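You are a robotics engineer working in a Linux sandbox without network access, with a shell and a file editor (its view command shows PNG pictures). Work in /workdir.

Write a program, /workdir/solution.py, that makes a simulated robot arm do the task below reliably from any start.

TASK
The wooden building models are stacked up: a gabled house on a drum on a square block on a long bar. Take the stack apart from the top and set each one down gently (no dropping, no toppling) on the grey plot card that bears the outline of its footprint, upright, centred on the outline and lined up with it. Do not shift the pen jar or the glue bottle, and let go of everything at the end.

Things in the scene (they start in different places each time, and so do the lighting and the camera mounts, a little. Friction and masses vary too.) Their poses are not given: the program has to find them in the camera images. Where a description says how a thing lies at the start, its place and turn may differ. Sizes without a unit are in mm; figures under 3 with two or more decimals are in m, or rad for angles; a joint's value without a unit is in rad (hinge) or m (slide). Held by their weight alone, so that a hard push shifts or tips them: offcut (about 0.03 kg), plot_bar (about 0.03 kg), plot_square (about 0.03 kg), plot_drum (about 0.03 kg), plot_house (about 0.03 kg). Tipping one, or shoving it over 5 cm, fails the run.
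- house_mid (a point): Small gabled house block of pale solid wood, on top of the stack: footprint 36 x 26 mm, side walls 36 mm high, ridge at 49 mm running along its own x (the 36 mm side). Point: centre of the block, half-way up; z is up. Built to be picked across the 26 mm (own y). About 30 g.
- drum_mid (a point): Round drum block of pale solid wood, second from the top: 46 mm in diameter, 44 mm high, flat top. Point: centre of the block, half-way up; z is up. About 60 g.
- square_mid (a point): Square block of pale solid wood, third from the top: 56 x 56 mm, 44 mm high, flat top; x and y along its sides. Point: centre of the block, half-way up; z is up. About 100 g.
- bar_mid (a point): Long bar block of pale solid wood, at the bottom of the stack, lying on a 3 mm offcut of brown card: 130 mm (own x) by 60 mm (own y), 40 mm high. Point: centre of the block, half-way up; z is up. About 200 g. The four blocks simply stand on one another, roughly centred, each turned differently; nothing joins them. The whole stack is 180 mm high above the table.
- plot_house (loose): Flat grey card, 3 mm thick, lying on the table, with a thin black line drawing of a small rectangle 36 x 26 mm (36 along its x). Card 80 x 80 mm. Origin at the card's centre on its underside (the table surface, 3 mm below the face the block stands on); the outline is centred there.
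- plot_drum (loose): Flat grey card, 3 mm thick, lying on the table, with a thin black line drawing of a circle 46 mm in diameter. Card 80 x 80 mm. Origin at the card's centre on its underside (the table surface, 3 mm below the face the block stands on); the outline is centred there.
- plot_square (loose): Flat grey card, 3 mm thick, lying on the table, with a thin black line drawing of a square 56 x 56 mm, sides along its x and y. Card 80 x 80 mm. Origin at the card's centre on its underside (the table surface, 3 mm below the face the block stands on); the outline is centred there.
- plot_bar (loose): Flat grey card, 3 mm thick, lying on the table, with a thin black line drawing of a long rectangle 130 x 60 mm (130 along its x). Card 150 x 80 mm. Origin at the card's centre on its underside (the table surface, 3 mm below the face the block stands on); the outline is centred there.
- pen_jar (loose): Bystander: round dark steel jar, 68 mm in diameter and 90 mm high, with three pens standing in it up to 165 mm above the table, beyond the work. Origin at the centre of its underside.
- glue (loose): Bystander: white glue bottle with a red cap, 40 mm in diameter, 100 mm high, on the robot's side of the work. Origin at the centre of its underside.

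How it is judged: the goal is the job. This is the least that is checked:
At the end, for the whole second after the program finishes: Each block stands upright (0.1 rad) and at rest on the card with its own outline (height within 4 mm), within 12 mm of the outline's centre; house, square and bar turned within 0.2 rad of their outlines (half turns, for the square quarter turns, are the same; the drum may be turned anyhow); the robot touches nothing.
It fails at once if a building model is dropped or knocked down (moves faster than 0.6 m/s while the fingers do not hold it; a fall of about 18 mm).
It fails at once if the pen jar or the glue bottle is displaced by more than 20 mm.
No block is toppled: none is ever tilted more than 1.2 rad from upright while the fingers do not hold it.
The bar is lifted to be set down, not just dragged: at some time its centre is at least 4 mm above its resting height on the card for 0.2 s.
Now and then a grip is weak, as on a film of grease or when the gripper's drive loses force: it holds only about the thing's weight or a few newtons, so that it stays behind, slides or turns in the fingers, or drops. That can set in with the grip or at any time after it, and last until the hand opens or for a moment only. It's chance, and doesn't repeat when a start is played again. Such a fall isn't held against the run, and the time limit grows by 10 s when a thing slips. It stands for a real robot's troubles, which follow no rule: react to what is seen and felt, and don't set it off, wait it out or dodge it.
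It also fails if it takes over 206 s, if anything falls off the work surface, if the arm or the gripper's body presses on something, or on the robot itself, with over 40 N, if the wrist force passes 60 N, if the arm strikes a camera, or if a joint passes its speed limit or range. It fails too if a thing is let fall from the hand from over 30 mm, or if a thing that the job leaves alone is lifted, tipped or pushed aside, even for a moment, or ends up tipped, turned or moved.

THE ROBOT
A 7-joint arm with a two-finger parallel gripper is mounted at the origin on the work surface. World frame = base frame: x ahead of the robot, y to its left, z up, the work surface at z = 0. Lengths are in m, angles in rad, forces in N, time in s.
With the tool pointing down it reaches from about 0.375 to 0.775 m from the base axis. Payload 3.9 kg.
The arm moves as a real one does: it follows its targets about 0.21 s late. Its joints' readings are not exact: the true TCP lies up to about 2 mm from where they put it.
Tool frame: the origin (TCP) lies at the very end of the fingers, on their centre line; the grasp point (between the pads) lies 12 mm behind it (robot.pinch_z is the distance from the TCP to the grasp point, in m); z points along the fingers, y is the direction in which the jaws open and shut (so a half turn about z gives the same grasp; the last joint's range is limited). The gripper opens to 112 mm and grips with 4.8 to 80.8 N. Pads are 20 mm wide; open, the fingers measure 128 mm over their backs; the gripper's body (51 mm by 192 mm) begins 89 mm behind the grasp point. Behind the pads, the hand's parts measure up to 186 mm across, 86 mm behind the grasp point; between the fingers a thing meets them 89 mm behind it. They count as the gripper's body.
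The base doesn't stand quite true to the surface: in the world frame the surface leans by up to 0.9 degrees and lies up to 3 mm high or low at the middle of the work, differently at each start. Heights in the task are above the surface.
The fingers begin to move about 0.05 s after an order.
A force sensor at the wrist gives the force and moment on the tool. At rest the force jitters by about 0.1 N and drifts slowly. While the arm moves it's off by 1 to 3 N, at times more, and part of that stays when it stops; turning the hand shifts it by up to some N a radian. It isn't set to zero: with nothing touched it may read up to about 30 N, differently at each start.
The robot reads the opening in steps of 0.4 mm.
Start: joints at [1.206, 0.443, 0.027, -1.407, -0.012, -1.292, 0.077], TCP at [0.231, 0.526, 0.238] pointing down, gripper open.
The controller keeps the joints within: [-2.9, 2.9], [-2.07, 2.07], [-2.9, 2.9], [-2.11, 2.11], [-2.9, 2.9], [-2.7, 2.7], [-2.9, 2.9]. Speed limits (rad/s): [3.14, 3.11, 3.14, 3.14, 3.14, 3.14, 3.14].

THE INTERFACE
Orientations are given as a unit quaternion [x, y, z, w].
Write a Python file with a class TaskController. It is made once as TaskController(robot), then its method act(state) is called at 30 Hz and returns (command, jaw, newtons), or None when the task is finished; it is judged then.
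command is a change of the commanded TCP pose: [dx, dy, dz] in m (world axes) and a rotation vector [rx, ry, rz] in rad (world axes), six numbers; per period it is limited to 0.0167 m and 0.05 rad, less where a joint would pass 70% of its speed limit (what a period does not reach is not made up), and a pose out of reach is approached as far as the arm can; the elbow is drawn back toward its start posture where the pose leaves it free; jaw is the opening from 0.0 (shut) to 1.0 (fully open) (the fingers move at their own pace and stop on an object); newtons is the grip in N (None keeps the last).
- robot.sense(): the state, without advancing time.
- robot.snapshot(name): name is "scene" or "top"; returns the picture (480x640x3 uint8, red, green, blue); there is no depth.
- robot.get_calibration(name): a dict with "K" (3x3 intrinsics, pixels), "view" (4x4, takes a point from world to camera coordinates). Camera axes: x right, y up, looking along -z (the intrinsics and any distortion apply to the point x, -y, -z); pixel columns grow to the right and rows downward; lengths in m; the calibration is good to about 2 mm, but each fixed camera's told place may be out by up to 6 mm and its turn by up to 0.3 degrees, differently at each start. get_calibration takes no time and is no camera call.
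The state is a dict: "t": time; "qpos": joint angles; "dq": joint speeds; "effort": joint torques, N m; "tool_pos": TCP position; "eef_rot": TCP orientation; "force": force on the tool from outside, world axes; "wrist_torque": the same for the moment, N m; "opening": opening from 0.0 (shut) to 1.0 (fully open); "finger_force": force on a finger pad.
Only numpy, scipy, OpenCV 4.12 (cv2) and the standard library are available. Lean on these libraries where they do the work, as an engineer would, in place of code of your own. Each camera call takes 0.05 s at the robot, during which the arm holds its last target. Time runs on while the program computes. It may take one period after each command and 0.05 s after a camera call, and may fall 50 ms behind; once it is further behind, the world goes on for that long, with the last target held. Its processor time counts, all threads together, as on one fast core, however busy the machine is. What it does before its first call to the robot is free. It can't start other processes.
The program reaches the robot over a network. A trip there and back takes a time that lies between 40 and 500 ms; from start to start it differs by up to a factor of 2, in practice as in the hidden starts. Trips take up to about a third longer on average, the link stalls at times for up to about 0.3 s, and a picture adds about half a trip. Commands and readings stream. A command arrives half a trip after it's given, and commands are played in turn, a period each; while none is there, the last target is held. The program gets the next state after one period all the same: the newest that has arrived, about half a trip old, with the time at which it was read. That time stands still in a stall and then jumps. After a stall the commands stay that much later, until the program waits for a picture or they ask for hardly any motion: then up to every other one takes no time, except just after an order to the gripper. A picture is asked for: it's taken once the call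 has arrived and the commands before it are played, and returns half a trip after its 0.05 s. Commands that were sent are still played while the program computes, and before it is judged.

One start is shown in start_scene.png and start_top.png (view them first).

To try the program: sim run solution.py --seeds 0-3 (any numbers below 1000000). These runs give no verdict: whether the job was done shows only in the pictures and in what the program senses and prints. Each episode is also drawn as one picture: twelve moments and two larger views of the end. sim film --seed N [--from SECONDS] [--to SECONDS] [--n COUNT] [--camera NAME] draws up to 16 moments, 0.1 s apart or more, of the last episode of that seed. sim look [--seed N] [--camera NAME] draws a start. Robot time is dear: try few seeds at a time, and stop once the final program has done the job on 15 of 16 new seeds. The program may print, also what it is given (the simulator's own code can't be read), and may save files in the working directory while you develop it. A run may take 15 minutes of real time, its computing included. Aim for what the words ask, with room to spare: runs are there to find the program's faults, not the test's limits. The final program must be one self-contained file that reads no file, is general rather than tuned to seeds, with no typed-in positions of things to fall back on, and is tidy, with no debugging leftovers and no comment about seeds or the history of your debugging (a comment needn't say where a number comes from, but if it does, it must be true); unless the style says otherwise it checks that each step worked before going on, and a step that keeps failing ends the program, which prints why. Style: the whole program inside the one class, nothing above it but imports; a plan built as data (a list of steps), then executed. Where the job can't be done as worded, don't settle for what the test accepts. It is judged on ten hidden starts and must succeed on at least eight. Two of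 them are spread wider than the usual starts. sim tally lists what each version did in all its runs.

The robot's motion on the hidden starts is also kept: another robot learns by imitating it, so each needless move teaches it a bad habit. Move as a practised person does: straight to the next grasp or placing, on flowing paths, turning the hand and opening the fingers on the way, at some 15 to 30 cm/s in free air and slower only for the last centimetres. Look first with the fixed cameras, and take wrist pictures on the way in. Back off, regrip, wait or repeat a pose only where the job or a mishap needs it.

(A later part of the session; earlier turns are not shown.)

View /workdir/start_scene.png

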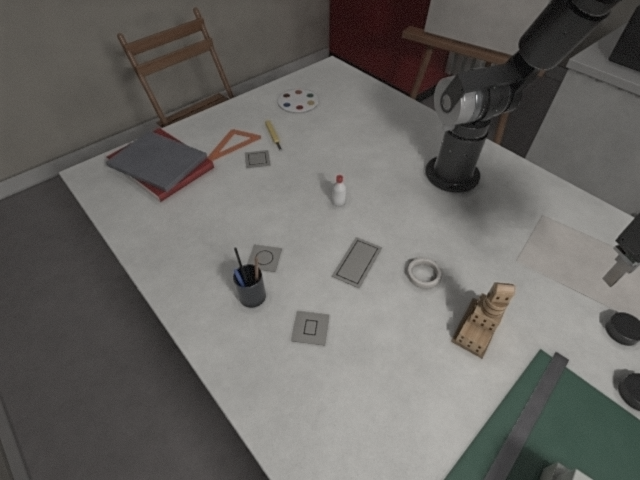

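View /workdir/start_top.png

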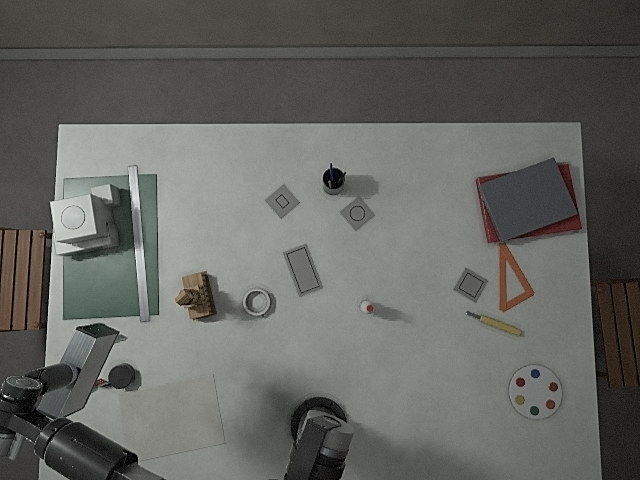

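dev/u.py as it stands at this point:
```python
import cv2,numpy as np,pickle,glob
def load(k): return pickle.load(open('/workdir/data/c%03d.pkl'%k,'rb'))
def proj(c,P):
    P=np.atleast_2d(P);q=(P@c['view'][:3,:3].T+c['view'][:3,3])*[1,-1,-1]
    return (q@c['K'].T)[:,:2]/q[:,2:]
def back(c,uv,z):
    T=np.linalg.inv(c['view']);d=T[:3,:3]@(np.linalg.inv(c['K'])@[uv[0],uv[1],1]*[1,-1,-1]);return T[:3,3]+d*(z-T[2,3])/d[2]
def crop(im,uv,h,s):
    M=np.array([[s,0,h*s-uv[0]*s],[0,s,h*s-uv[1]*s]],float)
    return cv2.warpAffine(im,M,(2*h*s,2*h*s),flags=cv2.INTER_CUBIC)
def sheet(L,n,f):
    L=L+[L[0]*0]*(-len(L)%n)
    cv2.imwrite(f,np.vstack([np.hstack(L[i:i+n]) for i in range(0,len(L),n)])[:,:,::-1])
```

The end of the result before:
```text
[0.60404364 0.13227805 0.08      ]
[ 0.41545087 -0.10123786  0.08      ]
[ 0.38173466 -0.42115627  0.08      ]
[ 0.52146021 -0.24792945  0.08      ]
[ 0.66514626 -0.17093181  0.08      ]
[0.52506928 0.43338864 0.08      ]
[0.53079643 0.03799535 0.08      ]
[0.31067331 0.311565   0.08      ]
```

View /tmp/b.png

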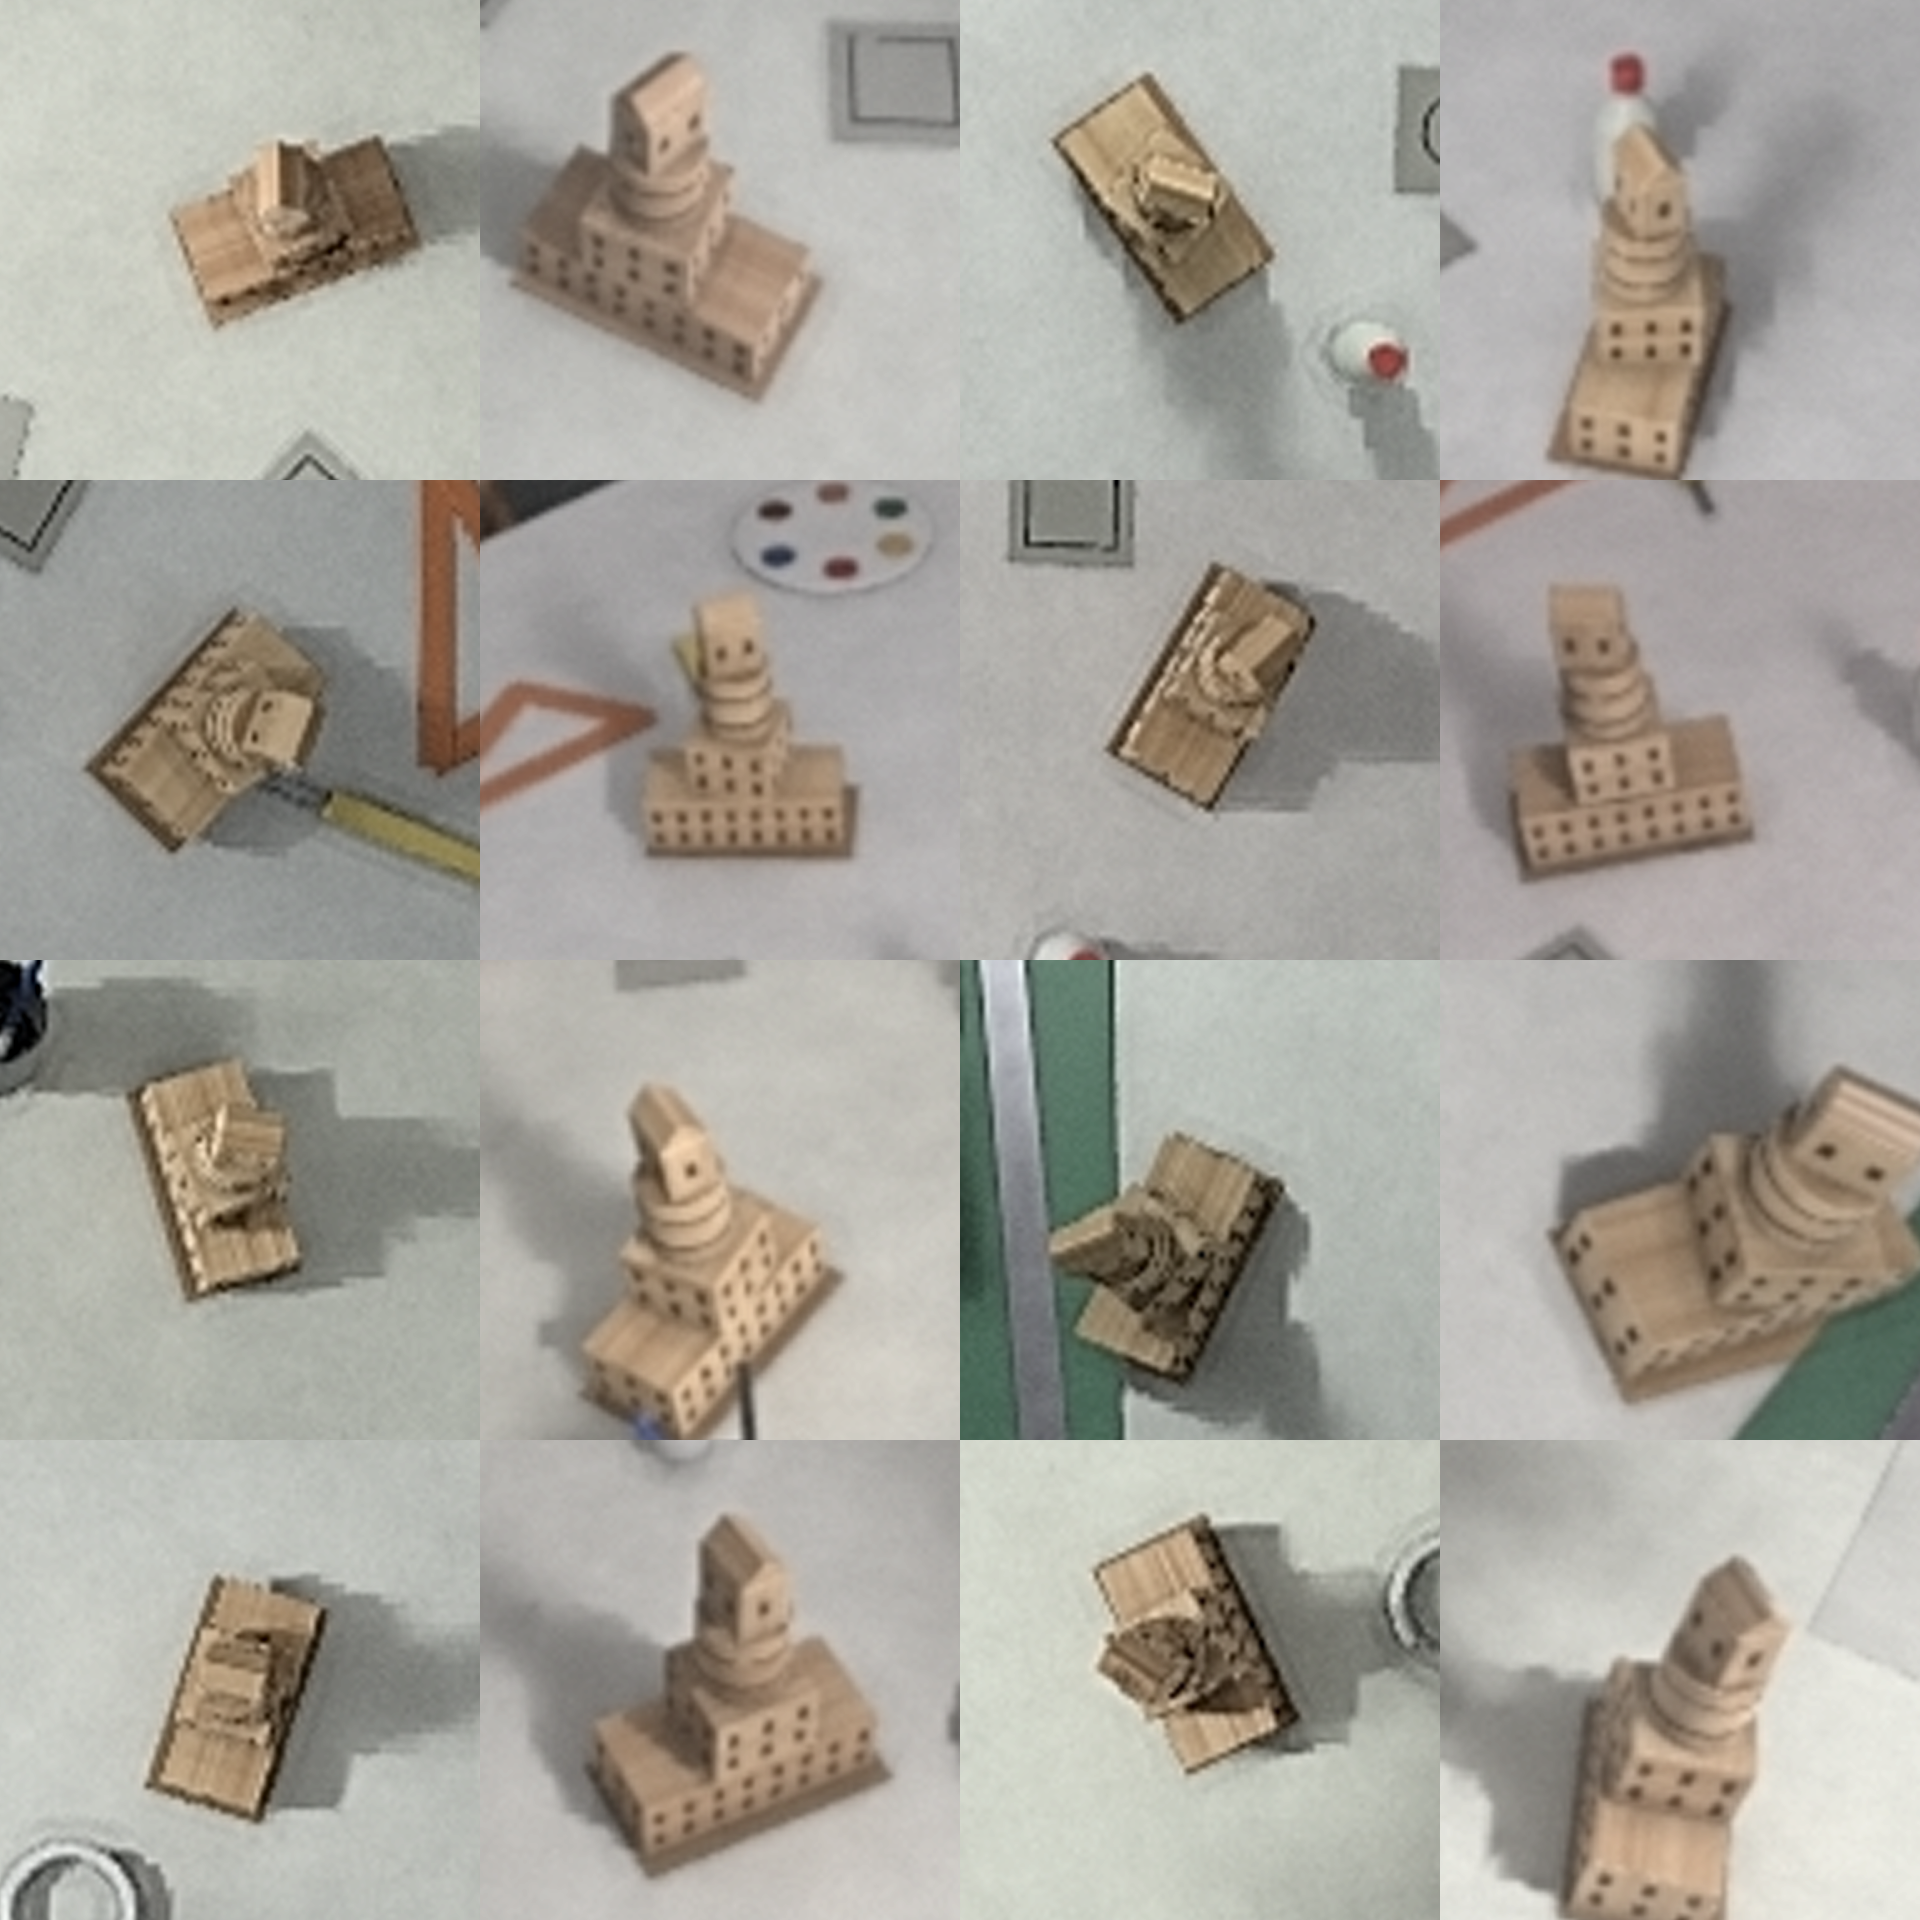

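```bash
cd /workdir/dev; cat > p1.py <<'E'
import cv2, numpy as np, time
from scipy.optimize import least_squares, linear_sum_assignment
from scipy.spatial.transform import Rotation
from scipy.special import ndtr
from scipy.ndimage import map_coordinates
from u import load, sheet
class P:
    CARD_T=0.003
    SIZE={'house':(0.036,0.026,0.049),'drum':(0.046,0.046,0.044),'square':(0.056,0.056,0.044),'bar':(0.130,0.060,0.040)}
    CARD={'house':(.08,.08),'drum':(.08,.08),'square':(.08,.08),'bar':(.15,.08)}
    @staticmethod
    def camera(cal):
        flip=np.diag([1.,-1,-1]);v=np.asarray(cal['view'])
        R=flip@v[:3,:3]
        return dict(K=np.asarray(cal['K']),R=R,eye=-v[:3,:3].T@v[:3,3])
    @staticmethod
    def project(c,p):
        q=(p-c['eye'])@(c['K']@c['R']).T
        return q[...,:2]/q[...,2:]
    @staticmethod
    def unproject(c,uv,z):
        uv=np.asarray(uv,float)
        ray=np.concatenate([uv,np.ones_like(uv[...,:1])],-1)@np.linalg.inv(c['K']@c['R']).T
        return c['eye']+ray*(z-c['eye'][2])/ray[...,2:]
    def card_pattern(s,name,x,y,yaw,blur):
        u=np.abs(x*np.cos(yaw)+y*np.sin(yaw));v=np.abs(y*np.cos(yaw)-x*np.sin(yaw))
        edge=np.maximum(u-s.CARD[name][0]/2,v-s.CARD[name][1]/2)
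        a,b=s.SIZE[name][:2]
        line=np.hypot(u,v)-a/2 if name=='drum' else np.maximum(u-a/2,v-b/2)
        return ndtr(-edge/blur),np.exp(-.5*(line/blur)**2),edge
    def spots(s,cam,grey):
        step=.003
        xs=np.arange(.1,.9,step);ys=np.arange(-.72,.72,step)
        X,Y=np.meshgrid(xs,ys,indexing='ij')
        uv=s.project(cam,np.dstack([X,Y,0*X+s.CARD_T])).astype('float32')
        flat=cv2.remap(cv2.GaussianBlur(grey,(0,0),.6),uv,None,cv2.INTER_LINEAR,borderMode=cv2.BORDER_REPLICATE)
        flat=np.clip(flat-cv2.GaussianBlur(flat,(0,0),2.5),-.25,.25)
        out={}
        for name in s.SIZE:
            n=int((np.hypot(*s.CARD[name])/2+.004)/step)
            g=np.arange(-n,n+1)*step;x,y=np.meshgrid(g,g,indexing='ij')
            yaws=np.arange(0,np.pi if name in('house','bar') else np.pi/2,np.pi/36 if name=='bar' else np.pi/20)
            maps=[]
            for yaw in yaws:
                face,line,_=s.card_pattern(name,x,y,yaw,.0025)
                t=(-face-line).astype('float32');t-=cv2.GaussianBlur(t,(0,0),2.5)
                maps.append(cv2.filter2D(flat,-1,t/np.linalg.norm(t)))
            maps=np.array(maps);best=maps.max(0)
            out[name]=[]
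            for _ in range(3):
                i,j=np.unravel_index(best.argmax(),best.shape)
                out[name].append((best[i,j],np.array([xs[i],ys[j],yaws[maps[:,i,j].argmax()]])))
                cv2.circle(best,(int(j),int(i)),15,0,-1)
        return out
    def fit_card(s,cam,grey,name,pose):
        c=np.array([*pose[:2],s.CARD_T]);u,v=np.round(s.project(cam,c)).astype(int)
        uv=np.mgrid[max(u-55,0):min(u+55,640),max(v-55,0):min(v+55,480)].reshape(2,-1).T
        p=s.unproject(cam,uv,s.CARD_T)
        near=s.card_pattern(name,p[:,0]-pose[0],p[:,1]-pose[1],pose[2],1)[2]<.010
        p,uv=p[near],uv[near]
        px=np.linalg.norm(c-cam['eye'])/cam['K'][0,0]
        def res(q,blur,seen):
            face,line,_=s.card_pattern(name,p[:,0]-q[0],p[:,1]-q[1],q[2],blur)
            return q[3]-q[4]*face-q[5]*line-seen
        q=np.r_[pose,np.percentile(grey[uv[:,1],uv[:,0]],85),.35,.2]
        for sig in (1.5,.6):
            seen=cv2.GaussianBlur(grey,(0,0),sig)[uv[:,1],uv[:,0]]
            r=least_squares(res,q,args=(px*np.hypot(sig,.6),seen),loss='cauchy',f_scale=.06,x_scale=[.001,.001,.03,.05,.05,.05],max_nfev=12,ftol=1e-4)
            q=r.x
        return q,np.mean(np.abs(r.fun)<.08),np.sqrt(np.mean(r.fun**2))
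if __name__=='__main__':
  s=P();L=[]
  for k in range(16):
    d=load(k);t0=time.time()
    cams={n:s.camera(d['cal'][n]) for n in('top','scene')}
    grey={n:np.log(d['im'][n][0].astype('float32').mean(2)+8) for n in cams}
    sp=s.spots(cams['top'],grey['top']);t1=time.time()
    print(k,round(t1-t0,2))
    for name in sp:
        print('  ',name,[round(float(a),2) for a,b in sp[name]],end=' ')
        for n in cams:
            q,f,e=s.fit_card(cams[n],grey[n],name,sp[name][0][1] if n=='top' else q[:3]);print((q*[1000,1000,1,0,1,1]).round(2),round(f,2),end=' ')
        print()
E
python3 p1.py
```

```text
0 1.74
   house [1.93, 1.79, 1.5] [4.8345e+02 3.1708e+02 2.9100e+00 0.0000e+00 1.6000e-01 2.6000e-01] 0.9 [4.7033e+02 3.1105e+02 2.9200e+00 0.0000e+00 2.1000e-01 1.7000e-01] 0.95 
   drum [2.17, 1.43, 1.26] [ 4.4142e+02 -3.0897e+02  1.0800e+00  0.0000e+00  1.6000e-01  2.9000e-01] 0.9 [ 4.2994e+02 -3.1283e+02  1.0900e+00  0.0000e+00  2.2000e-01  1.4000e-01] 0.98 
   square [2.3, 1.96, 1.62] [4.3974e+02 9.6800e+01 8.2000e-01 0.0000e+00 1.5000e-01 3.6000e-01] 0.86 [4.2476e+02 9.1480e+01 8.2000e-01 0.0000e+00 2.3000e-01 2.1000e-01] 0.93 
   bar [2.99, 2.06, 1.93] [ 5.3213e+02 -1.4619e+02  3.6000e-01  0.0000e+00  1.8000e-01  2.9000e-01] 0.92 [ 5.1927e+02 -1.5039e+02  3.6000e-01  0.0000e+00  1.9000e-01  2.0000e-01] 0.97 
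1 1.42
   house [2.3, 1.78, 1.51] [5.4549e+02 2.8882e+02 2.4700e+00 0.0000e+00 2.8000e-01 2.9000e-01] 0.87 [5.540e+02 2.809e+02 2.480e+00 0.000e+00 2.900e-01 2.800e-01] 0.97 
   drum [2.34, 1.63, 1.44] [ 4.7896e+02 -2.7232e+02 -7.0000e-02  0.0000e+00  3.0000e-01  2.6000e-01] 0.87 [ 4.8824e+02 -2.7691e+02 -6.0000e-02  0.0000e+00  3.2000e-01  1.7000e-01] 0.96 
   square [2.41, 1.83, 1.76] [3.4838e+02 3.9928e+02 5.0000e-02 0.0000e+00 2.7000e-01 2.6000e-01] 0.85 [3.5597e+02 3.8974e+02 6.0000e-02 0.0000e+00 2.8000e-01 2.3000e-01] 0.94 
   bar [3.28, 2.27, 2.09] [ 6.9512e+02 -1.2007e+02  3.0000e+00  0.0000e+00  2.4000e-01  3.3000e-01] 0.82 [ 7.0460e+02 -1.2464e+02  3.0100e+00  0.0000e+00  2.5000e-01  2.8000e-01] 0.69 
2 1.4
   house [2.42, 1.79, 1.71] [5.5577e+02 8.7500e+00 2.2600e+00 0.0000e+00 2.9000e-01 3.1000e-01] 0.87 [5.497e+02 1.611e+01 2.260e+00 0.000e+00 2.700e-01 2.200e-01] 0.95 
   drum [2.37, 1.43, 1.43] [5.0002e+02 3.7263e+02 2.0000e-01 0.0000e+00 2.6000e-01 2.9000e-01] 0.87 [4.9092e+02 3.7507e+02 2.0000e-01 0.0000e+00 3.1000e-01 2.8000e-01] 0.95 
   square [2.81, 2.19, 1.85] [ 5.2308e+02 -3.0628e+02  1.0500e+00  0.0000e+00  2.6000e-01  3.8000e-01] 0.86 [ 5.2012e+02 -2.9207e+02  1.0500e+00  0.0000e+00  2.9000e-01  1.8000e-01] 0.98 
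   bar [3.81, 2.37, 2.29] [5.2843e+02 1.9796e+02 2.4300e+00 0.0000e+00 2.7000e-01 3.8000e-01] 0.88 [5.2059e+02 2.0246e+02 2.4300e+00 0.0000e+00 2.9000e-01 2.7000e-01] 0.98 
3 1.48
   house [2.19, 1.62, 1.6] [3.560e+02 3.159e+02 2.900e-01 0.000e+00 2.500e-01 2.600e-01] 0.89 [3.4999e+02 3.1384e+02 3.0000e-01 0.0000e+00 2.7000e-01 2.2000e-01] 0.92 
   drum [2.32, 1.57, 1.35] [4.9273e+02 9.0570e+01 1.3700e+00 0.0000e+00 2.5000e-01 2.9000e-01] 0.9 [4.9019e+02 8.8280e+01 1.3800e+00 0.0000e+00 2.4000e-01 2.0000e-01] 0.94 
   square [2.42, 2.11, 1.77] [ 6.6543e+02 -1.8213e+02 -2.0000e-02  0.0000e+00  2.8000e-01  2.7000e-01] 0.88 [ 6.6729e+02 -1.8407e+02 -3.0000e-02  0.0000e+00  2.7000e-01  1.8000e-01] 0.97 
   bar [3.54, 2.26, 2.22] [5.6782e+02 2.8702e+02 2.6200e+00 0.0000e+00 2.3000e-01 3.6000e-01] 0.88 [5.6479e+02 2.8726e+02 2.6300e+00 0.0000e+00 2.2000e-01 2.4000e-01] 0.96 
4 1.47
   house [2.07, 1.64, 1.52] [ 5.2131e+02 -4.3829e+02  2.5600e+00  0.0000e+00  1.9000e-01  3.5000e-01] 0.87 [ 5.2625e+02 -4.2836e+02  2.5600e+00  0.0000e+00  2.3000e-01  1.6000e-01] 0.99 
   drum [2.22, 1.44, 1.4] [6.6769e+02 1.3116e+02 6.9000e-01 0.0000e+00 2.1000e-01 3.1000e-01] 0.9 [6.6829e+02 1.3649e+02 6.8000e-01 0.0000e+00 2.0000e-01 2.8000e-01] 0.97 
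   square [2.11, 2.05, 1.71] [4.5592e+02 4.7659e+02 3.0000e-02 0.0000e+00 1.4000e-01 3.7000e-01] 0.65 [ 4.7509e+02  6.5250e+02  5.7000e-01  0.0000e+00 -2.1800e+00  5.3000e-01] 0.42 
   bar [3.49, 2.26, 2.12] [4.7846e+02 6.6030e+01 2.6000e+00 0.0000e+00 1.8000e-01 3.7000e-01] 0.91 [ 210.32 -424.86    0.52    0.     -2.52  -16.98] 0.55 
5 1.56
   house [2.44, 1.49, 1.45] [ 4.9098e+02 -2.4674e+02  1.9100e+00  0.0000e+00  2.8000e-01  3.1000e-01] 0.88 [ 4.9674e+02 -2.4848e+02  1.9200e+00  0.0000e+00  2.9000e-01  1.8000e-01] 0.95 
   drum [2.23, 1.5, 1.47] [5.0082e+02 1.6350e+02 5.1000e-01 0.0000e+00 2.5000e-01 3.1000e-01] 0.87 [5.0049e+02 1.5980e+02 5.2000e-01 0.0000e+00 2.6000e-01 2.4000e-01] 0.96 
   square [2.51, 2.27, 2.04] [ 5.0059e+02 -4.1260e+01  1.1700e+00  0.0000e+00  3.0000e-01  3.2000e-01] 0.89 [ 5.0349e+02 -4.4230e+01  1.1800e+00  0.0000e+00  3.1000e-01  2.3000e-01] 0.97 
   bar [3.66, 2.26, 2.09] [ 4.1567e+02 -3.5087e+02  2.4100e+00  0.0000e+00  2.9000e-01  3.8000e-01] 0.91 [ 4.2284e+02 -3.5320e+02  2.4300e+00  0.0000e+00  3.1000e-01  1.7000e-01] 0.94 
6 1.52
   house [2.23, 1.83, 1.62] [ 3.5728e+02 -2.4078e+02  1.3600e+00  0.0000e+00  2.2000e-01  2.7000e-01] 0.62 [ 3.5851e+02 -2.3291e+02  1.3000e+00  0.0000e+00  3.0000e-01  4.0000e-02] 0.62 
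   drum [1.79, 1.57, 1.53] [3.7483e+02 4.5627e+02 8.0000e-02 0.0000e+00 2.4000e-01 2.8000e-01] 0.79 [3.6826e+02 4.5984e+02 7.0000e-02 0.0000e+00 2.7000e-01 2.8000e-01] 0.85 
   square [2.69, 1.99, 1.95] [5.5955e+02 2.8562e+02 1.2400e+00 0.0000e+00 2.5000e-01 3.3000e-01] 0.86 [5.5361e+02 2.8784e+02 1.2400e+00 0.0000e+00 2.6000e-01 2.5000e-01] 0.93 
   bar [3.62, 2.04, 2.0] [ 5.7253e+02 -2.2672e+02  5.1000e-01  0.0000e+00  2.7000e-01  3.8000e-01] 0.89 [ 5.6865e+02 -2.2137e+02  5.1000e-01  0.0000e+00  2.8000e-01  2.2000e-01] 0.96 
7 1.41
   house [2.24, 1.68, 1.63] [ 4.5542e+02 -4.7221e+02  4.0000e-01  0.0000e+00  2.7000e-01  2.8000e-01] 0.85 [ 4.6006e+02 -4.7052e+02  4.1000e-01  0.0000e+00  2.6000e-01  1.1000e-01] 0.97 
   drum [2.3, 1.47, 1.39] [ 5.5736e+02 -2.5659e+02  1.4500e+00  0.0000e+00  2.7000e-01  3.1000e-01] 0.88 [ 5.6216e+02 -2.5471e+02  1.4500e+00  0.0000e+00  2.6000e-01  1.5000e-01] 0.96 
   square [2.5, 2.17, 1.89] [5.5968e+02 2.4977e+02 1.2100e+00 0.0000e+00 2.3000e-01 3.2000e-01] 0.86 [ 6.4499e+02  2.2979e+02  1.2200e+00  0.0000e+00 -2.6000e-01 -7.1800e+00] 0.56 
   bar [3.6, 2.34, 2.02] [5.1682e+02 5.9660e+01 2.9400e+00 0.0000e+00 2.6000e-01 3.4000e-01] 0.88 [5.2171e+02 6.1130e+01 2.9400e+00 0.0000e+00 2.3000e-01 1.9000e-01] 0.98 
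8 1.47
   house [1.97, 1.58, 1.54] [ 4.2589e+02 -2.5070e+01  2.9600e+00  0.0000e+00  2.5000e-01  1.9000e-01] 0.9 [ 4.3057e+02 -2.3540e+01  2.9400e+00  0.0000e+00  2.7000e-01  1.2000e-01] 0.87 
   drum [2.12, 1.61, 1.26] [ 5.8094e+02 -1.2082e+02  4.3000e-01  0.0000e+00  2.4000e-01  2.4000e-01] 0.86 [ 5.8640e+02 -1.1861e+02  4.2000e-01  0.0000e+00  2.8000e-01  1.5000e-01] 0.86 
   square [1.98, 1.94, 1.71] [6.0905e+02 1.3882e+02 5.3000e-01 0.0000e+00 2.2000e-01 2.4000e-01] 0.82 [6.1368e+02 1.4115e+02 5.2000e-01 0.0000e+00 2.0000e-01 2.1000e-01] 0.96 
   bar [3.16, 2.41, 2.03] [ 5.2557e+02 -3.9464e+02  2.8700e+00  0.0000e+00  2.6000e-01  2.9000e-01] 0.86 [ 5.3151e+02 -3.9171e+02  2.8700e+00  0.0000e+00  3.1000e-01  1.6000e-01] 0.9 
9 1.31
   house [1.93, 1.73, 1.63] [4.5620e+02 4.4268e+02 6.7000e-01 0.0000e+00 1.5000e-01 2.8000e-01] 0.85 [4.4655e+02 4.4474e+02 6.7000e-01 0.0000e+00 2.1000e-01 2.7000e-01] 0.9 
   drum [2.1, 1.44, 1.25] [4.9595e+02 1.2886e+02 4.2000e-01 0.0000e+00 1.7000e-01 3.0000e-01] 0.89 [4.8711e+02 1.3119e+02 4.3000e-01 0.0000e+00 1.8000e-01 2.4000e-01] 0.95 
   square [2.54, 1.84, 1.79] [ 6.2792e+02 -1.3120e+02  9.2000e-01  0.0000e+00  1.4000e-01  3.8000e-01] 0.89 [ 6.1956e+02 -1.2742e+02  9.2000e-01  0.0000e+00  1.8000e-01  2.5000e-01] 0.92 
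   bar [3.16, 2.17, 2.13] [ 4.7949e+02 -3.0467e+02  6.7000e-01  0.0000e+00  1.7000e-01  3.8000e-01] 0.9 [ 4.7173e+02 -3.0092e+02  6.7000e-01  0.0000e+00  2.1000e-01  2.3000e-01] 0.95 
10 1.39
   house [1.82, 1.65, 1.41] [ 3.3677e+02 -3.0145e+02  1.1300e+00  0.0000e+00  1.9000e-01  2.4000e-01] 0.78 [ 3.4114e+02 -2.9692e+02  1.1100e+00  0.0000e+00  2.1000e-01  7.0000e-02] 0.82 
   drum [1.61, 1.44, 1.32] [4.0552e+02 4.5490e+02 6.5000e-01 0.0000e+00 1.2000e-01 2.4000e-01] 0.82 [4.0292e+02 4.5672e+02 6.6000e-01 0.0000e+00 2.1000e-01 2.5000e-01] 0.87 
   square [1.93, 1.92, 1.52] [1.4533e+02 6.0758e+02 1.2600e+00 0.0000e+00 7.3000e-01 3.0000e-02] 0.56 [135.14 606.2    1.05   0.     1.11  -0.  ] 0.64 
   bar [2.7, 1.94, 1.92] [6.2975e+02 2.2457e+02 5.4000e-01 0.0000e+00 1.7000e-01 2.6000e-01] 0.93 [6.3007e+02 2.2797e+02 5.4000e-01 0.0000e+00 1.7000e-01 2.7000e-01] 0.98 
11 1.28
   house [1.65, 1.46, 1.46] [4.8541e+02 4.1282e+02 2.2600e+00 0.0000e+00 1.8000e-01 2.9000e-01] 0.88 [4.8912e+02 4.0970e+02 2.2600e+00 0.0000e+00 1.8000e-01 2.9000e-01] 0.97 
   drum [1.98, 1.76, 1.68] [ 5.2689e+02 -3.2278e+02 -7.0000e-02  0.0000e+00  1.8000e-01  2.8000e-01] 0.91 [ 5.2739e+02 -3.2713e+02 -7.0000e-02  0.0000e+00  2.0000e-01  1.6000e-01] 0.97 
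   square [2.16, 2.01, 1.64] [ 5.4491e+02 -2.0096e+02  6.0000e-02  0.0000e+00  1.5000e-01  2.7000e-01] 0.87 [ 5.4579e+02 -2.0451e+02  5.0000e-02  0.0000e+00  1.4000e-01  1.4000e-01] 0.97 
   bar [3.09, 2.06, 2.01] [6.4702e+02 1.4602e+02 2.5200e+00 0.0000e+00 1.4000e-01 3.4000e-01] 0.9 [6.4781e+02 1.4266e+02 2.5200e+00 0.0000e+00 1.7000e-01 2.9000e-01] 0.98 
12 1.32
   house [2.2, 1.81, 1.6] [ 5.6912e+02 -1.1440e+02  1.4000e-01  0.0000e+00  2.7000e-01  2.0000e-01] 0.91 [ 5.7562e+02 -1.1476e+02  1.3000e-01  0.0000e+00  2.8000e-01  2.1000e-01] 0.94 
   drum [2.37, 1.36, 1.34] [5.7047e+02 2.4166e+02 4.4000e-01 0.0000e+00 2.6000e-01 2.7000e-01] 0.88 [5.7742e+02 2.4129e+02 4.3000e-01 0.0000e+00 2.7000e-01 2.7000e-01] 0.96 
   square [2.29, 2.06, 1.89] [3.6819e+02 2.5375e+02 2.0000e-02 0.0000e+00 2.6000e-01 2.6000e-01] 0.87 [3.7596e+02 2.5306e+02 2.0000e-02 0.0000e+00 3.0000e-01 2.6000e-01] 0.96 
   bar [3.75, 2.39, 2.34] [ 5.6158e+02 -2.9234e+02  2.5500e+00  0.0000e+00  2.7000e-01  4.0000e-01] 0.89 [ 5.6743e+02 -2.9293e+02  2.5400e+00  0.0000e+00  3.0000e-01  2.1000e-01] 0.93 
13 1.42
   house [1.93, 1.51, 1.4] [ 4.7574e+02 -9.0920e+01 -1.0000e-02  0.0000e+00  2.8000e-01  1.1000e-01] 0.92 [ 4.6864e+02 -9.2650e+01 -0.0000e+00  0.0000e+00  3.1000e-01  1.9000e-01] 0.92 
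   drum [2.27, 1.33, 1.09] [ 6.8592e+02 -1.9123e+02  1.4300e+00  0.0000e+00  2.9000e-01  2.3000e-01] 0.9 [ 6.7858e+02 -1.9156e+02  1.4300e+00  0.0000e+00  3.1000e-01  1.7000e-01] 0.96 
   square [2.31, 1.94, 1.66] [7.1613e+02 9.2730e+01 4.7000e-01 0.0000e+00 2.4000e-01 2.6000e-01] 0.91 [7.0804e+02 9.0480e+01 4.7000e-01 0.0000e+00 2.9000e-01 2.9000e-01] 0.95 
   bar [3.25, 2.01, 1.91] [ 5.0237e+02 -2.5625e+02  2.3500e+00  0.0000e+00  2.3000e-01  3.1000e-01] 0.94 [ 4.9452e+02 -2.5782e+02  2.3500e+00  0.0000e+00  2.8000e-01  2.2000e-01] 0.94 
14 1.29
   house [2.29, 1.51, 1.43] [ 5.5514e+02 -3.5468e+02  2.5700e+00  0.0000e+00  2.8000e-01  3.0000e-01] 0.87 [ 5.5821e+02 -3.5056e+02  2.5700e+00  0.0000e+00  2.6000e-01  1.2000e-01] 0.98 
   drum [2.67, 1.53, 1.52] [6.3026e+02 1.9177e+02 1.0000e-02 0.0000e+00 2.7000e-01 3.0000e-01] 0.84 [6.3396e+02 1.9237e+02 0.0000e+00 0.0000e+00 2.6000e-01 2.0000e-01] 0.99 
   square [2.49, 2.08, 1.99] [ 4.3104e+02 -6.1050e+01  9.2000e-01  0.0000e+00  2.8000e-01  3.1000e-01] 0.9 [ 4.3614e+02 -5.8380e+01  9.2000e-01  0.0000e+00  2.6000e-01  1.5000e-01] 0.97 
   bar [3.8, 2.46, 2.21] [4.0139e+02 3.8701e+02 3.5000e-01 0.0000e+00 2.7000e-01 3.7000e-01] 0.86 [4.0775e+02 3.8798e+02 3.5000e-01 0.0000e+00 2.5000e-01 2.5000e-01] 0.97 
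15 1.42
   house [1.93, 1.34, 1.19] [ 3.7129e+02 -4.3018e+02  1.2400e+00  0.0000e+00  2.6000e-01  1.9000e-01] 0.88 [ 3.7814e+02 -4.1908e+02  1.2500e+00  0.0000e+00  3.2000e-01  1.5000e-01] 0.94 
   drum [1.97, 1.23, 1.16] [5.5060e+02 3.3052e+02 5.8000e-01 0.0000e+00 2.3000e-01 2.1000e-01] 0.91 [5.5140e+02 3.2781e+02 5.8000e-01 0.0000e+00 2.9000e-01 3.0000e-01] 0.98 
   square [2.23, 1.7, 1.56] [ 5.1379e+02 -1.2611e+02  5.2000e-01  0.0000e+00  2.3000e-01  2.4000e-01] 0.94 [ 5.1694e+02 -1.2191e+02  5.1000e-01  0.0000e+00  3.0000e-01  2.3000e-01] 0.97 
   bar [2.82, 1.95, 1.81] [4.2395e+02 4.7105e+02 2.9000e+00 0.0000e+00 2.2000e-01 2.6000e-01] 0.75 [4.2532e+02 4.6754e+02 2.8900e+00 0.0000e+00 2.7000e-01 3.3000e-01] 0.78
```

```bash
cd /workdir/dev; cat > p2.py <<'E'
from p1 import *
from u import crop
s=P();L=[]
for k in range(0,16,2):
    d=load(k);c=s.camera(d['cal']['scene']);im=np.mean(d['im']['scene'],0)
    uv=s.project(c,np.array([0,0,.1]))
    z=np.clip(crop(im,uv,60,4)*2.2,0,255).astype('uint8')
    a=np.linspace(0,6.28,30)
    for r,h in((.083,.008),(.056,.08),(.056,.16)):
      for p in s.project(c,np.c_[r*np.cos(a),r*np.sin(a),0*a+h]): cv2.circle(z,tuple(((p-uv+60)*4).astype(int)),1,(255,0,0),-1)
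    L.append(z)
sheet(L,4,'/tmp/a.png')
E
python3 p2.py
```

View /tmp/a.png

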